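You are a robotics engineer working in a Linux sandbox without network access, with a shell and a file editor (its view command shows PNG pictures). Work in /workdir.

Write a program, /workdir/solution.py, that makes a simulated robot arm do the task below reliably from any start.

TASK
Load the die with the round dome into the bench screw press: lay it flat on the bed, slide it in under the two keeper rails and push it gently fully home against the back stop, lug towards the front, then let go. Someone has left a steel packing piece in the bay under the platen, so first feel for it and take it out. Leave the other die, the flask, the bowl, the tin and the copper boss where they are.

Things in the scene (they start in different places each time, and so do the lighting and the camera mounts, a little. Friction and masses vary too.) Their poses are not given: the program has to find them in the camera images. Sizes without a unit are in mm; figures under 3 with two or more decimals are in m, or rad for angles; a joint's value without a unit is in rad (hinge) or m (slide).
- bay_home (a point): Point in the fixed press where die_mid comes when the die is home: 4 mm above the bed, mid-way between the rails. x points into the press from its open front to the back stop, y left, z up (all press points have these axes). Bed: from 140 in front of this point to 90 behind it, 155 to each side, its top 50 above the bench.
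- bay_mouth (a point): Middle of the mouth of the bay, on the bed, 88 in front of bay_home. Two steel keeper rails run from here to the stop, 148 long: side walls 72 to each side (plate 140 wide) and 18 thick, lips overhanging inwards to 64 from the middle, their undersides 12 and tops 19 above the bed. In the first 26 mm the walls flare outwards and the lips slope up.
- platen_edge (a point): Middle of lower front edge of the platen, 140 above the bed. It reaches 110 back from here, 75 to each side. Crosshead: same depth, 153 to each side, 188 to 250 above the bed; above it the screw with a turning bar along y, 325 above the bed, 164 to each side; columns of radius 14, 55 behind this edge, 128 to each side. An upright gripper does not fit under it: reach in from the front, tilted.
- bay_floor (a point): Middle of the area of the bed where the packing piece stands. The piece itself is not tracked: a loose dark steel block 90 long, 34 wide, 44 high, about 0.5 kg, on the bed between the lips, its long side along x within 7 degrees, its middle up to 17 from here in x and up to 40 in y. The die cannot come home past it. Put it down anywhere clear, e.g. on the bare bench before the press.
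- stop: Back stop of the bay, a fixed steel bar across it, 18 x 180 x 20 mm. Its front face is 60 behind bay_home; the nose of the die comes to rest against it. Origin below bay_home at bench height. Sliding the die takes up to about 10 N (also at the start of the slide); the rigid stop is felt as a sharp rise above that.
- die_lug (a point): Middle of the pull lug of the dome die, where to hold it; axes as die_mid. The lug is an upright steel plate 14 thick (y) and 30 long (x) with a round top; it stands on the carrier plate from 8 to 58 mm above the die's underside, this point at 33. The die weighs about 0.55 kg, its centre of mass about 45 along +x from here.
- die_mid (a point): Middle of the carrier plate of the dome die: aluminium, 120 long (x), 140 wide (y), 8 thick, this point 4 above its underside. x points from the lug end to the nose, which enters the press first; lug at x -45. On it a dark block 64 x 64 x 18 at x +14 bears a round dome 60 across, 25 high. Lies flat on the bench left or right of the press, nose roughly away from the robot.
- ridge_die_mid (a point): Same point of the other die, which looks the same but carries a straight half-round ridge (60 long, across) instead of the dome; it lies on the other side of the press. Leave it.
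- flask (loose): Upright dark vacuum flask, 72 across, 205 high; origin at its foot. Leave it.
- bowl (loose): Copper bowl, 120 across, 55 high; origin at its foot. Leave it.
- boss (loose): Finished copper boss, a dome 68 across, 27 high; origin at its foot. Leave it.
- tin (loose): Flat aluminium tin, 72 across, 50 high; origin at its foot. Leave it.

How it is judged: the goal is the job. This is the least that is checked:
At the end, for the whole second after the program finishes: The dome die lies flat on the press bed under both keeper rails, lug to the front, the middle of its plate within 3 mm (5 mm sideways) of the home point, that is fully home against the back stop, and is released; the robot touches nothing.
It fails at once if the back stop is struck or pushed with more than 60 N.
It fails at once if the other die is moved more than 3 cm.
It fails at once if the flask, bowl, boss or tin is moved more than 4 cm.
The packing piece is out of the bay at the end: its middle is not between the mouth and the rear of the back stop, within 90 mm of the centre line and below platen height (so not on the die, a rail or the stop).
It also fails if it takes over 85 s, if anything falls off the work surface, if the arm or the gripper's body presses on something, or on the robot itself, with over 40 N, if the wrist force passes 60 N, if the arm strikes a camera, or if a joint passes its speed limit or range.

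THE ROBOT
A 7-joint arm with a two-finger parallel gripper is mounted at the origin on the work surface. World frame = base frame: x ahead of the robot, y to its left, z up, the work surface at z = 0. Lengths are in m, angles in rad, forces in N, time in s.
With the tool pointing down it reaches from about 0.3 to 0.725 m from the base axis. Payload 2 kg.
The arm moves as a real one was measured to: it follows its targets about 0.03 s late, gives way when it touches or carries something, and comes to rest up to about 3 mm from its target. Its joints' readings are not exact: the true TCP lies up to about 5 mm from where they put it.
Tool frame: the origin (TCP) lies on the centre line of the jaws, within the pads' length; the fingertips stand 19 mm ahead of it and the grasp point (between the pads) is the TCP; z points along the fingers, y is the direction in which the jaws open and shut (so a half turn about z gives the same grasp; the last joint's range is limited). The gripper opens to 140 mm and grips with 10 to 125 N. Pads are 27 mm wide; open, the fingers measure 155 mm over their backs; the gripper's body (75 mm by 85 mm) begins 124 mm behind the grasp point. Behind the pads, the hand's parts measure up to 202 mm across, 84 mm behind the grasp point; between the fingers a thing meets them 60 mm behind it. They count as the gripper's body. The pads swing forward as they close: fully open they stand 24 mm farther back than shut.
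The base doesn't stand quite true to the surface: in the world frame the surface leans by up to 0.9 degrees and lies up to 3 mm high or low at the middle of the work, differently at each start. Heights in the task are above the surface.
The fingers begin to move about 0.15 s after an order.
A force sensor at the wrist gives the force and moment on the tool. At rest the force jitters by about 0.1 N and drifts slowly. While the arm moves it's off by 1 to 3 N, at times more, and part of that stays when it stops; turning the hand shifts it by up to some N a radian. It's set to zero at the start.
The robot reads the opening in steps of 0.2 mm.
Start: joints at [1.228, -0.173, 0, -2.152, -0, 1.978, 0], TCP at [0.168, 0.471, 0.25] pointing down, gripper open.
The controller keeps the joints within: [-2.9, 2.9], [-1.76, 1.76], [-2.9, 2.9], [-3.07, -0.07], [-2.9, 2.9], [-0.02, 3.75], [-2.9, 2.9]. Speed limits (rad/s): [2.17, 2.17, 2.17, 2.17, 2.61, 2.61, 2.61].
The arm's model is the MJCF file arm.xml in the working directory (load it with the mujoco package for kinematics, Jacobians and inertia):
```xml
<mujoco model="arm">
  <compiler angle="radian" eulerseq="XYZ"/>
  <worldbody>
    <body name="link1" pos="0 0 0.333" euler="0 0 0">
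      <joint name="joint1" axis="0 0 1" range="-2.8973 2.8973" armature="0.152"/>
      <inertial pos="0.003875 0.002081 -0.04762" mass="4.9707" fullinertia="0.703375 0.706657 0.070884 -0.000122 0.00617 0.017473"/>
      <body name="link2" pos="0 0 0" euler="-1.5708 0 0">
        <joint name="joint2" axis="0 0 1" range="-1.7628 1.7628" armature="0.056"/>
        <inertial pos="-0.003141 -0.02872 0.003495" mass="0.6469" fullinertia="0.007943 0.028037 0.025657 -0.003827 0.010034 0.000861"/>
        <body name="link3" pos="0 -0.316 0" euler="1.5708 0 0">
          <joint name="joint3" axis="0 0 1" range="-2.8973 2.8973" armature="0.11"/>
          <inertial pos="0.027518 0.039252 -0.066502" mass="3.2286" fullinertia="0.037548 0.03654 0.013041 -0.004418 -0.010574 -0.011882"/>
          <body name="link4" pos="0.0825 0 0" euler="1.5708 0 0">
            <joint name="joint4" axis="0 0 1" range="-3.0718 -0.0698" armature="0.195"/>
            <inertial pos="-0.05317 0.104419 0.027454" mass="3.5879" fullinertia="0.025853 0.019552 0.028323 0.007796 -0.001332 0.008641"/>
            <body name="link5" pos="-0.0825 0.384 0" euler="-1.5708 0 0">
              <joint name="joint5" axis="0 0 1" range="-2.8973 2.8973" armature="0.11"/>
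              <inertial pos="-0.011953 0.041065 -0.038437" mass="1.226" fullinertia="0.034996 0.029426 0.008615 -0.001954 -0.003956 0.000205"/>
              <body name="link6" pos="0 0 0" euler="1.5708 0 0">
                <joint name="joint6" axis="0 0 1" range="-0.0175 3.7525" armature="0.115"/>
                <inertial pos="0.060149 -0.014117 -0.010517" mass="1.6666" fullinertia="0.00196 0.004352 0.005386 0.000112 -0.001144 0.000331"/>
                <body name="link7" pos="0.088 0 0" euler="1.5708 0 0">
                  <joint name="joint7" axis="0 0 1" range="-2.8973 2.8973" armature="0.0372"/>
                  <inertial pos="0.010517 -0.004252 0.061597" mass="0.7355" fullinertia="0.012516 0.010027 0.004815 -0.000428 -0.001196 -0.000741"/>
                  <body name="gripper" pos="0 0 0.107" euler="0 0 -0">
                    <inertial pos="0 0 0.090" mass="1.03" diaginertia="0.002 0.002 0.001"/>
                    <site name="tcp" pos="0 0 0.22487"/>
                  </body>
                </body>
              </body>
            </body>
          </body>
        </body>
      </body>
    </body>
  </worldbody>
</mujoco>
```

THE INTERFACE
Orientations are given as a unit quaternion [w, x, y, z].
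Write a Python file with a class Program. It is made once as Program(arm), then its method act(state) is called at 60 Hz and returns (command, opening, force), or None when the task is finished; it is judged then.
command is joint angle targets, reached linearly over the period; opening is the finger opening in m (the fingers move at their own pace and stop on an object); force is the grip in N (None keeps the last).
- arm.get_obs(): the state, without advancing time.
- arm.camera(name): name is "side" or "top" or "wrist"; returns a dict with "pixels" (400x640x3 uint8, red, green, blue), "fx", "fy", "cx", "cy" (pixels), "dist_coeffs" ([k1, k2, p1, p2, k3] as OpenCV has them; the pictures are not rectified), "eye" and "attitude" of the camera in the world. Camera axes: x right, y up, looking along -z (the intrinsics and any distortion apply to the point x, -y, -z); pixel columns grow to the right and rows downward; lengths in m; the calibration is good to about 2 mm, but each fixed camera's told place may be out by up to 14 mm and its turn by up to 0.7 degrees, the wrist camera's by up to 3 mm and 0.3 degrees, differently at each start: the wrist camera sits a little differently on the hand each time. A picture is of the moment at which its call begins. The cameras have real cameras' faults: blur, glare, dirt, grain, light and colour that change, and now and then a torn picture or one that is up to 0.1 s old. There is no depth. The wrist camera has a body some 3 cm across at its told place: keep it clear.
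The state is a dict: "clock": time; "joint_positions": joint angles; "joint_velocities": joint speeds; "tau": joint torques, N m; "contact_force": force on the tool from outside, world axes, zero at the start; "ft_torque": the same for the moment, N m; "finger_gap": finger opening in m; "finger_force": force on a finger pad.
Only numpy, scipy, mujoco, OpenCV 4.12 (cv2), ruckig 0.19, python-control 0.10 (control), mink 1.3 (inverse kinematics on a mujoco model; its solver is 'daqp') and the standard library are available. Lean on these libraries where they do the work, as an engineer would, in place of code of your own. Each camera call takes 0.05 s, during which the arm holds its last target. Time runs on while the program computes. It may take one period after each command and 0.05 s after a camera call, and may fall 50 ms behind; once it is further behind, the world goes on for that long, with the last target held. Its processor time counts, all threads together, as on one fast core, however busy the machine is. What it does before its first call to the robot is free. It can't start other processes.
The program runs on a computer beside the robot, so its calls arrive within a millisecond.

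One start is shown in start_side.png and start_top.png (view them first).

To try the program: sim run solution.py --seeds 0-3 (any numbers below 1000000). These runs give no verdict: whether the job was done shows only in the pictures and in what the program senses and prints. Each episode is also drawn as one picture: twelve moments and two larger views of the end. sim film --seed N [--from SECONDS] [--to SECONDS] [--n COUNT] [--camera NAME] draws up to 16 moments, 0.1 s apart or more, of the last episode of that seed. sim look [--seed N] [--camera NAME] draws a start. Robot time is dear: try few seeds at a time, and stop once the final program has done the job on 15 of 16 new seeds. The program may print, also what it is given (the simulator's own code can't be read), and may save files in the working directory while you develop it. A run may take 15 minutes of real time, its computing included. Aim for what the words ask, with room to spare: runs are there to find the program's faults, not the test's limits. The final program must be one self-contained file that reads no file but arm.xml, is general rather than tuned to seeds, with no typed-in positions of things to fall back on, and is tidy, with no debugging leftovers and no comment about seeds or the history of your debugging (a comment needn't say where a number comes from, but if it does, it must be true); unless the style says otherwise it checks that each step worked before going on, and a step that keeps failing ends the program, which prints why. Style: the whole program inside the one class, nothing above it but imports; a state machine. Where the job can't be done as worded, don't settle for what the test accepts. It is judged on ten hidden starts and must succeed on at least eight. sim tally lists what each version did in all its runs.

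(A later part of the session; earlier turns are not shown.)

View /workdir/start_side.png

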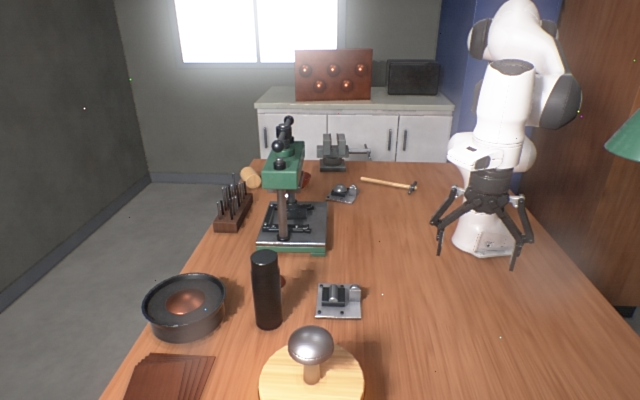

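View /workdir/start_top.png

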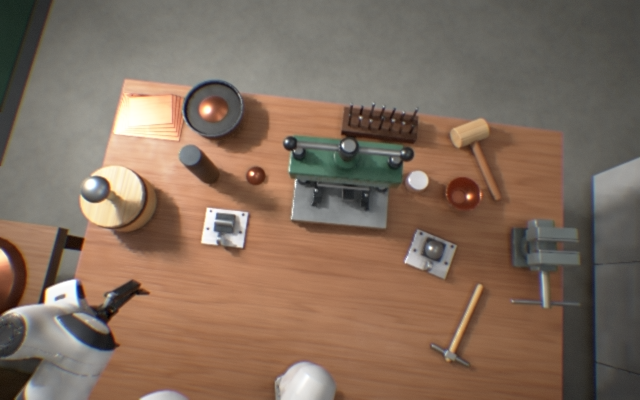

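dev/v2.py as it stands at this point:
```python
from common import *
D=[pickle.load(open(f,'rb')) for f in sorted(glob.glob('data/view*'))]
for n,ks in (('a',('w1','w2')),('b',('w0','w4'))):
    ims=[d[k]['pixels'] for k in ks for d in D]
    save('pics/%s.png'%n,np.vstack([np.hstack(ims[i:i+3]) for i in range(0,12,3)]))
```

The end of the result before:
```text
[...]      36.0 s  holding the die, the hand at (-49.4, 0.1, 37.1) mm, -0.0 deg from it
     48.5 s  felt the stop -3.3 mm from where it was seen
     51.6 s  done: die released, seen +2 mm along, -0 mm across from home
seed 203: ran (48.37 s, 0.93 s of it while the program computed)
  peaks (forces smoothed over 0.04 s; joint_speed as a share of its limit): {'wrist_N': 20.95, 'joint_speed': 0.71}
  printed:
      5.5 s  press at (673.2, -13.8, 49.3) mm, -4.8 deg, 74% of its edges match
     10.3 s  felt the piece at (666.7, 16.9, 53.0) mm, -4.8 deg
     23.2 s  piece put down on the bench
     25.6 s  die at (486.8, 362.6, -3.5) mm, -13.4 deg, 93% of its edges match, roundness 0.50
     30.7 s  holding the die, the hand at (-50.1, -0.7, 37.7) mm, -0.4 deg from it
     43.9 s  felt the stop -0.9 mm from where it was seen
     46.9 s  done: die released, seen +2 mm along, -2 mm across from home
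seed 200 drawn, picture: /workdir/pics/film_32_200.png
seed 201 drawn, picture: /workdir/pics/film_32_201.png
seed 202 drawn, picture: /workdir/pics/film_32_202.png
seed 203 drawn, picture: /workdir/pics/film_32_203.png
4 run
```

```bash
cd /workdir; sim film --seed 201 --from 5 --to 15 --n 6 --camera wrist; sim run solution.py --seeds 204-209
```

```text
picture: /workdir/pics/part_1_201.png
seed 204: ran (48.31 s, 0.86 s of it while the program computed)
  peaks (forces smoothed over 0.04 s; joint_speed as a share of its limit): {'wrist_N': 20.42, 'joint_speed': 0.71}
  printed:
      5.4 s  press at (660.0, 22.2, 51.8) mm, -5.2 deg, 92% of its edges match
     10.4 s  felt the piece at (638.4, 0.1, 52.8) mm, -7.5 deg
     23.2 s  piece put down on the bench
     25.6 s  die at (502.6, 353.9, 3.1) mm, -15.5 deg, 98% of its edges match, roundness 0.50
     30.8 s  holding the die, the hand at (-48.0, 0.0, 37.2) mm, -0.2 deg from it
     43.8 s  felt the stop -0.7 mm from where it was seen
     46.9 s  done: die released, seen +3 mm along, -2 mm across from home
seed 205: ran (48.92 s, 1.02 s of it while the program computed)
  peaks (forces smoothed over 0.04 s; joint_speed as a share of its limit): {'wrist_N': 21.27, 'joint_speed': 0.71}
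  printed:
      5.6 s  press at (675.5, -25.2, 49.9) mm, -6.3 deg, 95% of its edges match
     10.6 s  felt the piece at (666.1, -55.8, 51.3) mm, -13.1 deg
     23.7 s  piece put down on the bench
     26.2 s  die at (464.1, 366.7, 3.4) mm, 3.1 deg, 98% of its edges match, roundness 0.48
     31.4 s  holding the die, the hand at (-47.8, 0.2, 40.3) mm, 0.5 deg from it
     44.4 s  felt the stop -2.1 mm from where it was seen
     47.5 s  done: die released, seen +3 mm along, +0 mm across from home
seed 206: ran (49.82 s, 0.98 s of it while the program computed)
  peaks (forces smoothed over 0.04 s; joint_speed as a share of its limit): {'wrist_N': 21.97, 'joint_speed': 0.71}
  printed:
      5.7 s  press at (674.3, -10.3, 46.5) mm, -3.2 deg, 92% of its edges match
     10.4 s  felt the piece at (684.5, -42.5, 49.7) mm, 1.4 deg
     24.2 s  piece put down on the bench
     27.0 s  die at (479.9, 361.9, -3.4) mm, 15.5 deg, 97% of its edges match, roundness 0.45
     32.2 s  holding the die, the hand at (-48.2, -0.3, 39.2) mm, -0.2 deg from it
     45.3 s  felt the stop -0.9 mm from where it was seen
     48.4 s  done: die released, seen +3 mm along, -1 mm across from home
seed 207: ran (48.6 s, 0.98 s of it while the program computed)
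  peaks (forces smoothed over 0.04 s; joint_speed as a share of its limit): {'wrist_N': 20.57, 'joint_speed': 0.71}
  printed:
      5.4 s  press at (645.3, -4.7, 50.1) mm, 0.8 deg, 100% of its edges match
     10.4 s  felt the piece at (652.8, -6.1, 52.3) mm, -2.6 deg
     23.3 s  piece put down on the bench
     25.9 s  die at (480.7, 367.3, 3.7) mm, 2.6 deg, 100% of its edges match, roundness 0.50
     31.1 s  holding the die, the hand at (-49.7, 1.4, 39.2) mm, -0.1 deg from it
     44.1 s  felt the stop -0.7 mm from where it was seen
     47.1 s  done: die released, seen +2 mm along, -2 mm across from home
seed 208: ran (54.05 s, 1.33 s of it while the program computed)
  peaks (forces smoothed over 0.04 s; joint_speed as a share of its limit): {'wrist_N': 20.48, 'joint_speed': 0.71}
  printed:
      5.8 s  press at (679.0, 13.7, 51.3) mm, -0.0 deg, 87% of its edges match
     10.9 s  felt the piece at (689.5, 37.7, 51.6) mm, 8.0 deg
     24.3 s  piece put down on the bench
     27.0 s  die at (458.2, 320.2, 5.0) mm, 7.6 deg, 96% of its edges match, roundness 0.05
     31.2 s  die at (442.0, -355.7, 1.4) mm, 13.6 deg, 97% of its edges match, roundness 0.48
     36.4 s  holding the die, the hand at (-49.5, -2.5, 39.1) mm, 0.6 deg from it
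     49.5 s  felt the stop -0.6 mm from where it was seen
     52.6 s  done: die released, seen +1 mm along, +2 mm across from home
seed 209: ran (52.28 s, 0.81 s of it while the program computed)
  peaks (forces smoothed over 0.04 s; joint_speed as a share of its limit): {'wrist_N': 20.33, 'joint_speed': 0.71}
  printed:
      5.3 s  press at (650.3, 4.0, 51.3) mm, -8.5 deg, 85% of its edges match
     10.5 s  felt the piece at (635.3, 26.0, 51.5) mm, -6.2 deg
     23.0 s  piece put down on the bench
     25.6 s  die at (450.0, 329.8, 3.6) mm, -2.0 deg, 98% of its edges match, roundness 0.06
     29.8 s  die at (443.8, -353.8, 5.3) mm, 15.0 deg, 98% of its edges match, roundness 0.60
     35.0 s  holding the die, the hand at (-49.2, 0.2, 37.5) mm, -0.0 deg from it
     47.8 s  felt the stop -3.4 mm from where it was seen
     50.8 s  done: die released, seen -1 mm along, +0 mm across from home
seed 204 drawn, picture: /workdir/pics/film_38_204.png
seed 205 drawn, picture: /workdir/pics/film_38_205.png
seed 206 drawn, picture: /workdir/pics/film_38_206.png
seed 207 drawn, picture: /workdir/pics/film_38_207.png
seed 208 drawn, picture: /workdir/pics/film_38_208.png
seed 209 drawn, picture: /workdir/pics/film_38_209.png
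6 run
```

View /workdir/pics/part_1_201.png

```bash
cd /workdir; sim run solution.py --seeds 210-215
```

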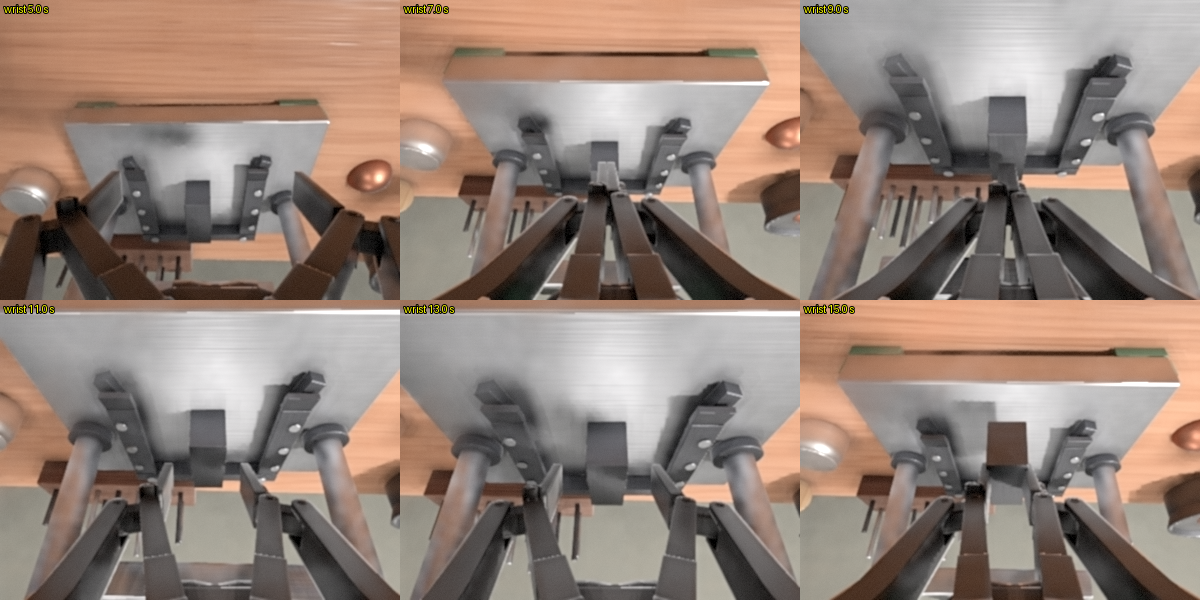

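```text
seed 210: ran (52.53 s, 0.91 s of it while the program computed)
  peaks (forces smoothed over 0.04 s; joint_speed as a share of its limit): {'wrist_N': 21.06, 'joint_speed': 0.71}
  printed:
      5.4 s  press at (671.9, 15.2, 48.5) mm, 2.5 deg, 79% of its edges match
     10.5 s  felt the piece at (650.6, 20.3, 49.6) mm, 1.4 deg
     23.6 s  piece put down on the bench
     26.0 s  die at (493.7, 347.9, -3.7) mm, -15.5 deg, 98% of its edges match, roundness 0.05
     30.2 s  die at (496.9, -317.8, 1.5) mm, 15.0 deg, 95% of its edges match, roundness 0.47
     35.3 s  holding the die, the hand at (-49.9, -1.7, 36.9) mm, -0.4 deg from it
     48.0 s  felt the stop -2.1 mm from where it was seen
     51.1 s  done: die released, seen +2 mm along, -0 mm across from home
seed 211: ran (48.59 s, 0.79 s of it while the program computed)
  peaks (forces smoothed over 0.04 s; joint_speed as a share of its limit): {'wrist_N': 20.89, 'joint_speed': 0.71}
  printed:
      5.5 s  press at (655.9, -12.2, 48.5) mm, 1.8 deg, 90% of its edges match
     10.4 s  felt the piece at (624.7, 25.9, 49.9) mm, 4.1 deg
     23.4 s  piece put down on the bench
     25.8 s  die at (449.4, 347.4, 1.6) mm, -12.4 deg, 94% of its edges match, roundness 0.45
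     30.9 s  holding the die, the hand at (-48.9, -0.7, 38.4) mm, 0.1 deg from it
     44.0 s  felt the stop -1.5 mm from where it was seen
     47.1 s  done: die released, seen +0 mm along, +0 mm across from home
seed 212: ran (53.89 s, 0.94 s of it while the program computed)
  peaks (forces smoothed over 0.04 s; joint_speed as a share of its limit): {'wrist_N': 21.79, 'joint_speed': 0.71}
  printed:
      5.5 s  press at (664.4, -19.9, 54.4) mm, 4.4 deg, 92% of its edges match
     10.5 s  felt the piece at (654.6, -49.2, 55.1) mm, 5.5 deg
     24.6 s  piece put down on the bench
     27.3 s  die at (461.6, 353.8, 2.3) mm, 10.3 deg, 98% of its edges match, roundness 0.10
     31.5 s  die at (480.2, -339.0, 6.3) mm, 17.1 deg, 97% of its edges match, roundness 0.48
     36.7 s  holding the die, the hand at (-47.0, 1.3, 37.5) mm, -0.5 deg from it
     49.4 s  felt the stop -3.1 mm from where it was seen
     52.4 s  done: die released, seen +3 mm along, -1 mm across from home
seed 213: ran (48.61 s, 0.84 s of it while the program computed)
  peaks (forces smoothed over 0.04 s; joint_speed as a share of its limit): {'wrist_N': 21.3, 'joint_speed': 0.71}
  printed:
      5.4 s  press at (665.8, 14.7, 52.2) mm, -2.0 deg, 90% of its edges match
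     10.5 s  felt the piece at (659.3, 42.0, 52.6) mm, -7.8 deg
     23.4 s  piece put down on the bench
     26.1 s  die at (459.0, 313.1, 2.7) mm, 9.9 deg, 98% of its edges match, roundness 0.48
     31.3 s  holding the die, the hand at (-48.4, -1.5, 39.2) mm, 0.2 deg from it
     44.1 s  felt the stop -1.7 mm from where it was seen
     47.2 s  done: die released, seen +0 mm along, -2 mm across from home
seed 214: ran (49.23 s, 1.08 s of it while the program computed)
  peaks (forces smoothed over 0.04 s; joint_speed as a share of its limit): {'wrist_N': 21.75, 'joint_speed': 0.71}
  printed:
      5.7 s  press at (636.2, -7.2, 50.4) mm, 5.9 deg, 87% of its edges match
     10.7 s  felt the piece at (630.6, 17.9, 52.4) mm, 0.2 deg
     23.8 s  piece put down on the bench
     26.2 s  die at (470.3, 352.6, 5.5) mm, -10.3 deg, 96% of its edges match, roundness 0.47
     31.4 s  holding the die, the hand at (-47.9, -1.9, 39.4) mm, 0.3 deg from it
     44.7 s  felt the stop -1.5 mm from where it was seen
     47.8 s  done: die released, seen +3 mm along, -0 mm across from home
seed 215: ran (53.18 s, 0.83 s of it while the program computed)
  peaks (forces smoothed over 0.04 s; joint_speed as a share of its limit): {'wrist_N': 20.58, 'joint_speed': 0.71}
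  printed:
      5.3 s  press at (680.2, -38.4, 48.1) mm, 5.8 deg, 91% of its edges match
     10.3 s  felt the piece at (664.3, -74.7, 49.7) mm, 4.7 deg
     23.9 s  piece put down on the bench
     26.7 s  die at (496.3, 329.4, -1.4) mm, 9.8 deg, 98% of its edges match, roundness 0.18
     30.8 s  die at (454.4, -334.7, 2.7) mm, -9.3 deg, 98% of its edges match, roundness 0.44
     36.0 s  holding the die, the hand at (-49.3, -0.2, 38.0) mm, -0.4 deg from it
     48.6 s  felt the stop -1.4 mm from where it was seen
     51.7 s  done: die released, seen +1 mm along, -1 mm across from home
seed 210 drawn, picture: /workdir/pics/film_44_210.png
seed 211 drawn, picture: /workdir/pics/film_44_211.png
seed 212 drawn, picture: /workdir/pics/film_44_212.png
seed 213 drawn, picture: /workdir/pics/film_44_213.png
seed 214 drawn, picture: /workdir/pics/film_44_214.png
seed 215 drawn, picture: /workdir/pics/film_44_215.png
6 run
```

```bash
cd /workdir; python - <<'E'
import cv2,glob,numpy as np
W=[];T=[]
for s in range(200,216):
    im=cv2.imread(glob.glob('pics/film_*_%d.png'%s)[0]);w=cv2.resize(im[860:1060,160:460],None,fx=1.6,fy=1.6,interpolation=cv2.INTER_CUBIC);t=im[745:1065,660:1140].copy()
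    for a in (w,t):cv2.putText(a,str(s),(5,20),0,.7,(0,255,255),2)
    W.append(w);T.append(t)
for n,L in(('a',W),('b',T)):cv2.imwrite('pics/%s.png'%n,np.vstack([np.hstack(L[i:i+4]) for i in range(0,16,4)]))
E
sim tally; sed -n 1,12p solution.py; grep -n -i "seed\|debug\|pickle" solution.py
```

View /workdir/pics/a.png

View /workdir/pics/b.png

```text
version 1, dev/snap.py: 8 runs, on seeds 0-7; peak wrist force 0 N, highest fall 0 mm
version 2, dev/views.py: 6 runs, on seeds 0-5; peak wrist force 5 N, highest fall 0 mm
version 3, dev/run.py: 1 runs, on seeds 0; peak wrist force 6 N, highest fall 0 mm
version 4, dev/run.py: 1 runs, on seeds 0; peak wrist force 21 N, highest fall 0 mm
version 5, dev/run.py: 4 runs, on seeds 1-4; peak wrist force 22 N, highest fall 0 mm
version 6, dev/f1.py: 1 runs, on seeds 6; peak wrist force 20 N, highest fall 0 mm
version 7, dev/f2.py: 1 runs, on seeds 7; peak wrist force 21 N, highest fall 0 mm
version 8, solution.py: 4 runs, on seeds 100-103; peak wrist force 22 N, highest fall 0 mm
version 9, dev/run.py: 1 runs, on seeds 103; peak wrist force 21 N, highest fall 0 mm
version 10, dev/f3.py: 1 runs, on seeds 103; peak wrist force 21 N, highest fall 0 mm
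version 11, solution.py as it stands: 16 runs, on seeds 200-215; peak wrist force 22 N, highest fall 0 mm
from contextlib import suppress

import cv2
import mink
import mujoco
import numpy as np
from ruckig import InputParameter, Ruckig, Trajectory
from scipy.optimize import least_squares
from scipy.spatial.transform import Rotation


class Program:
```

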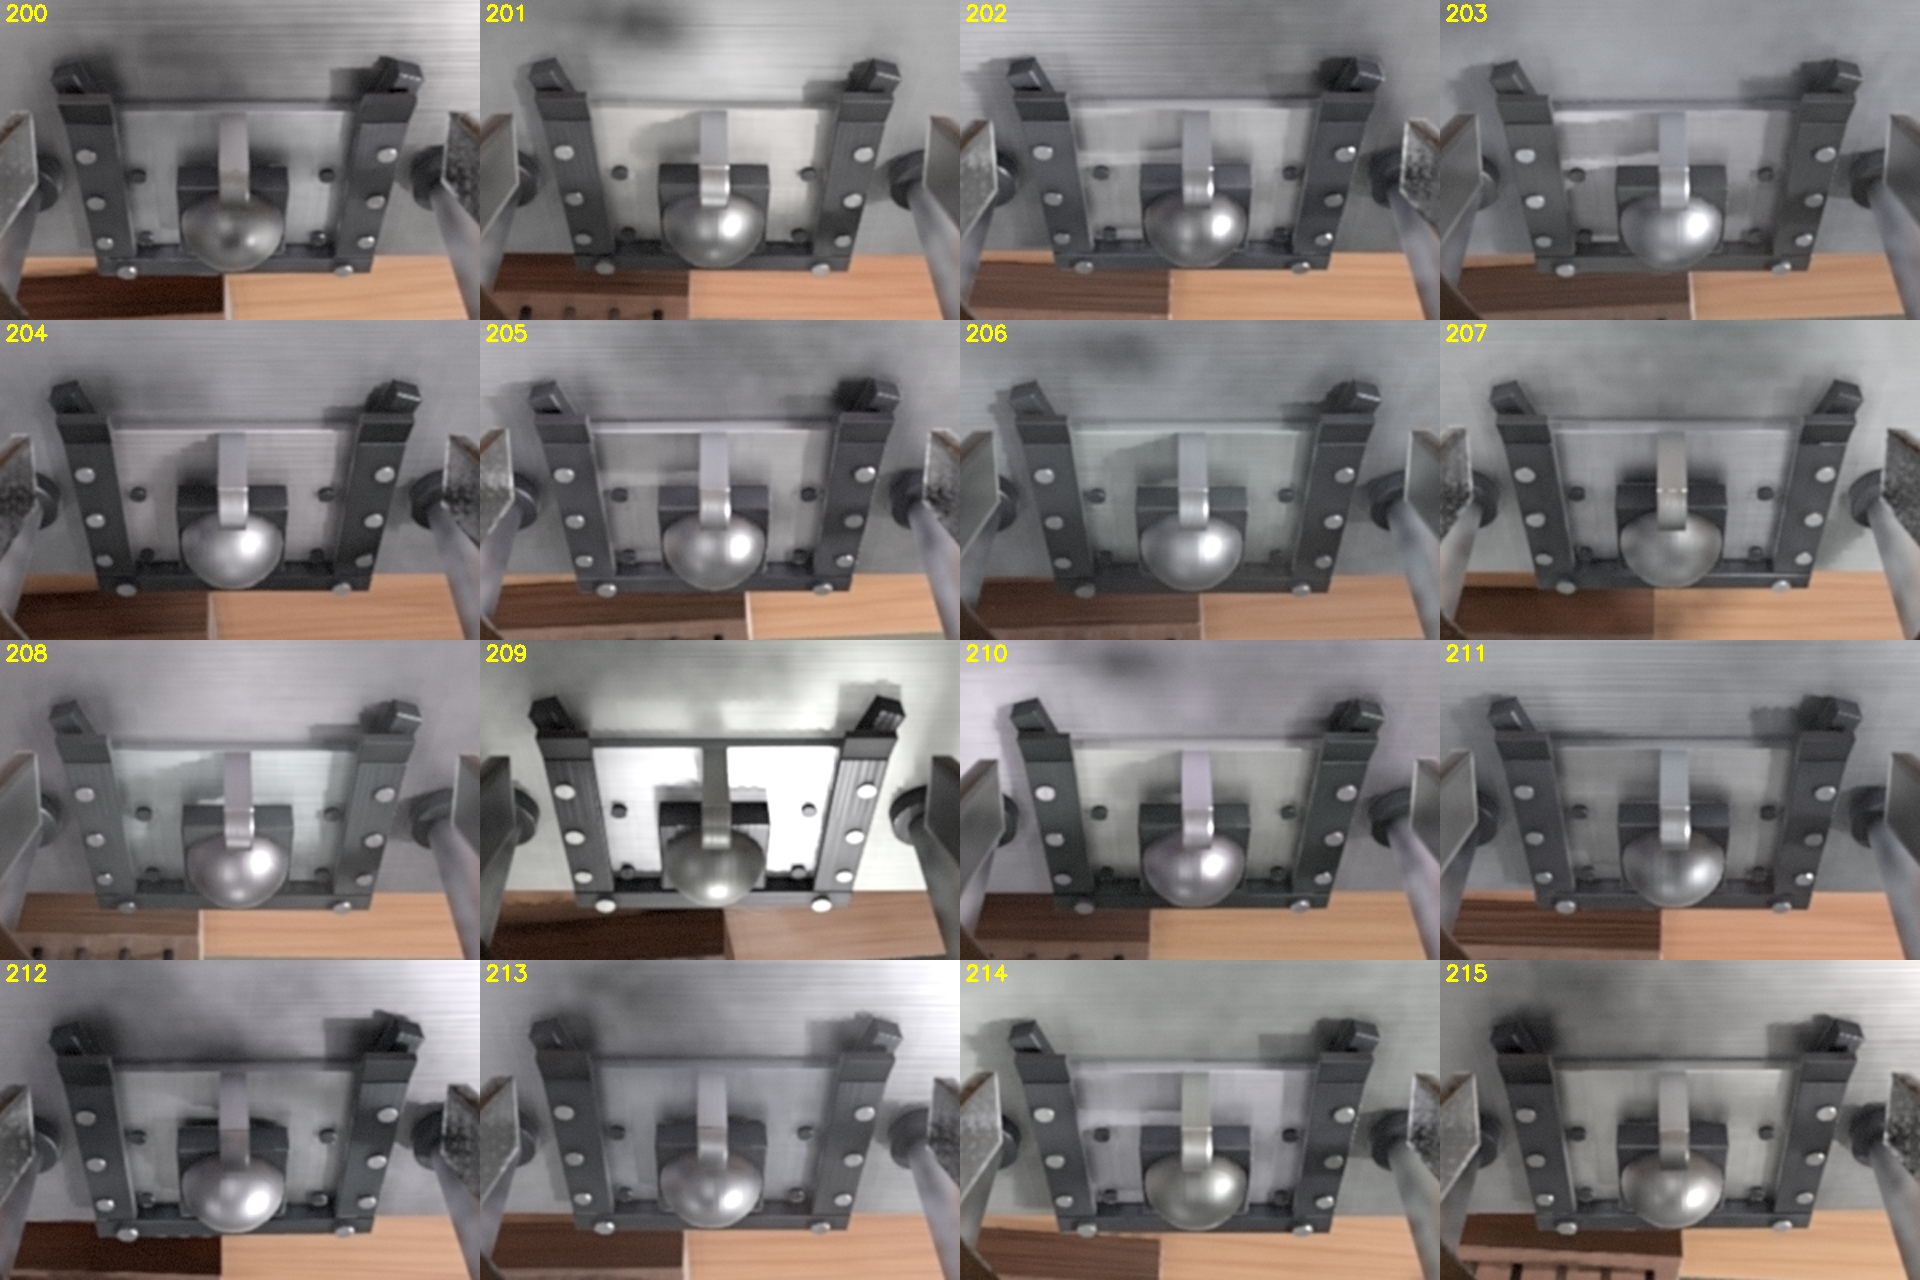

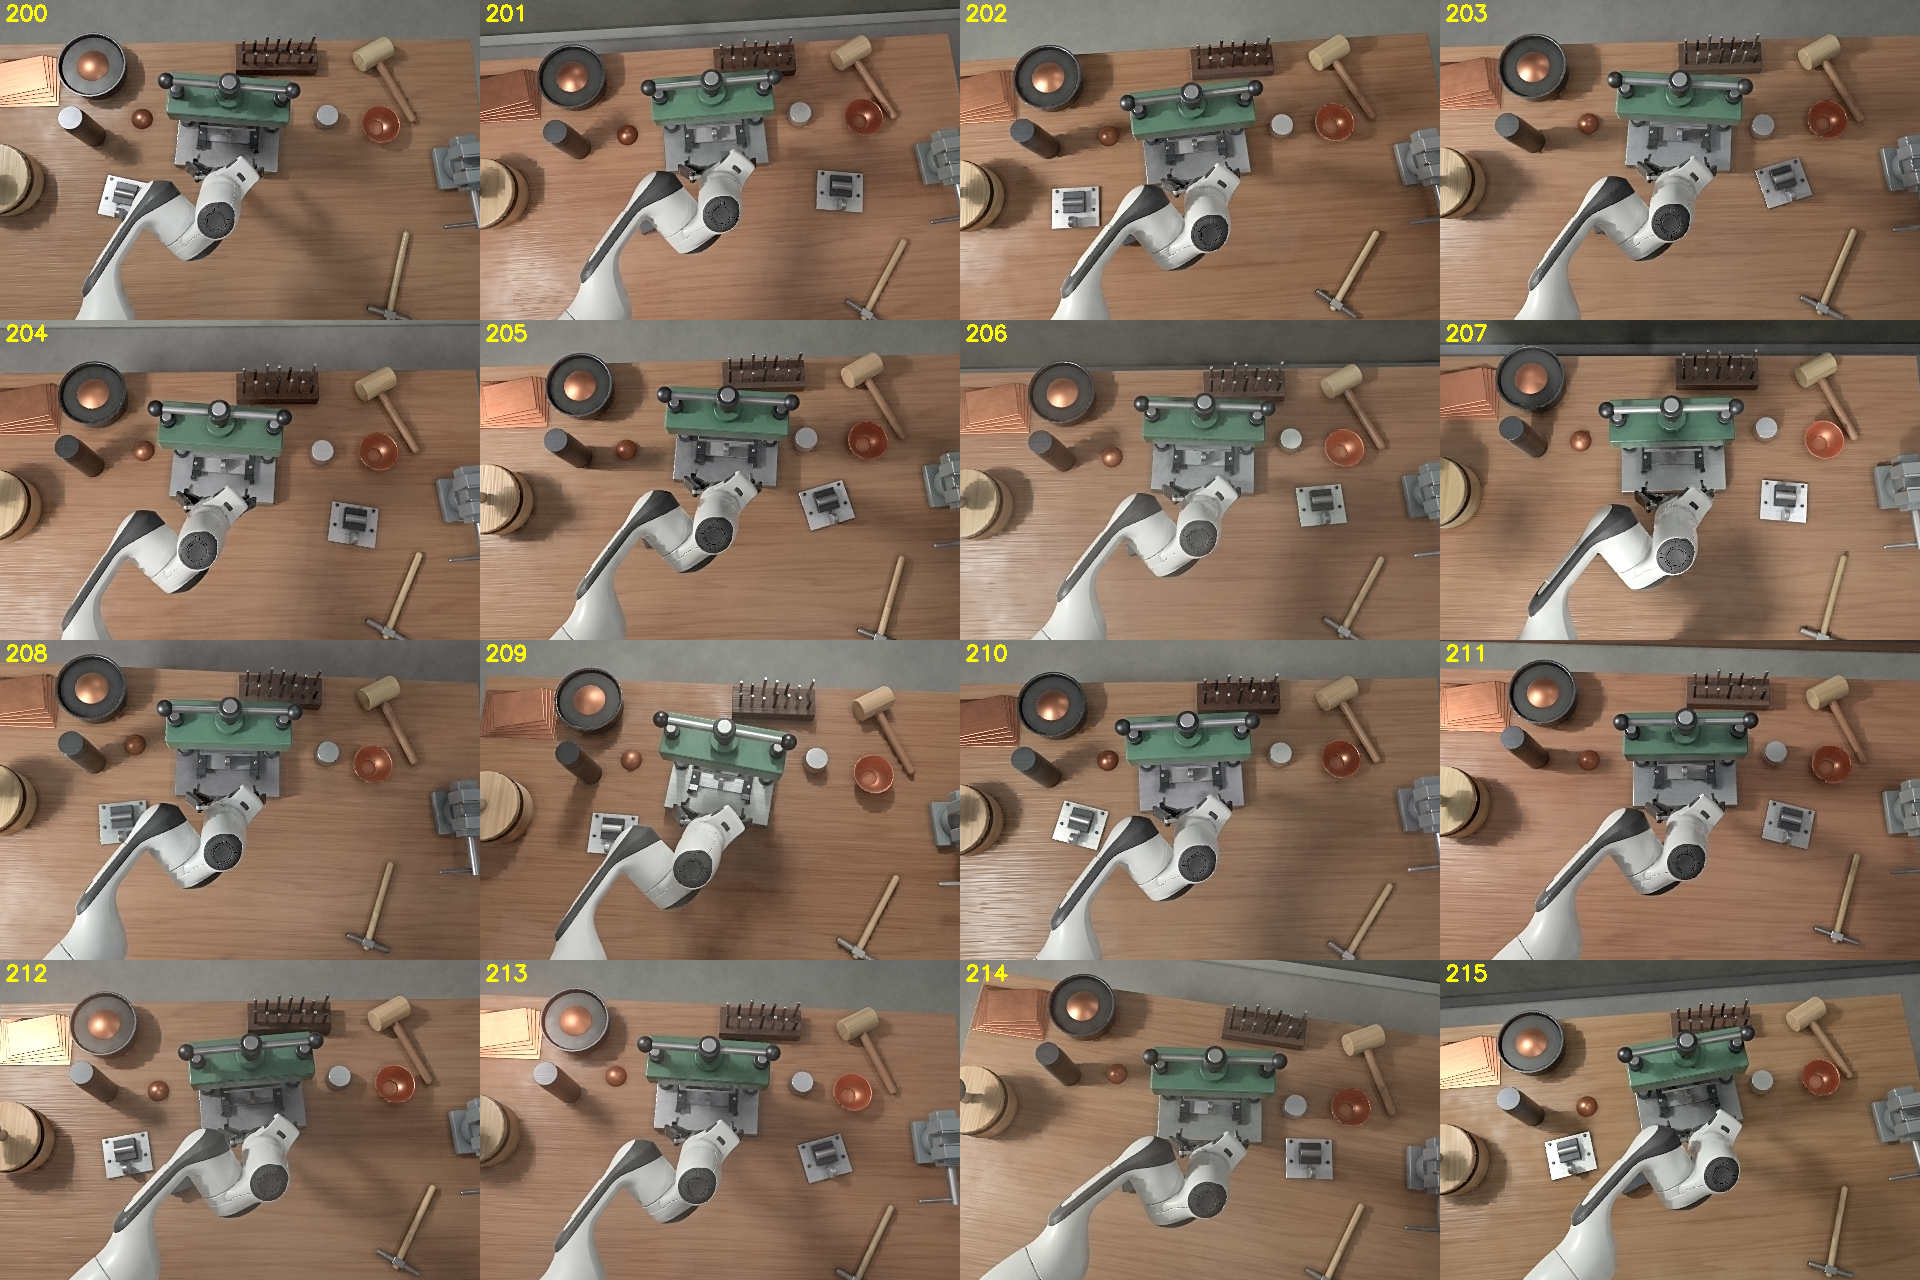

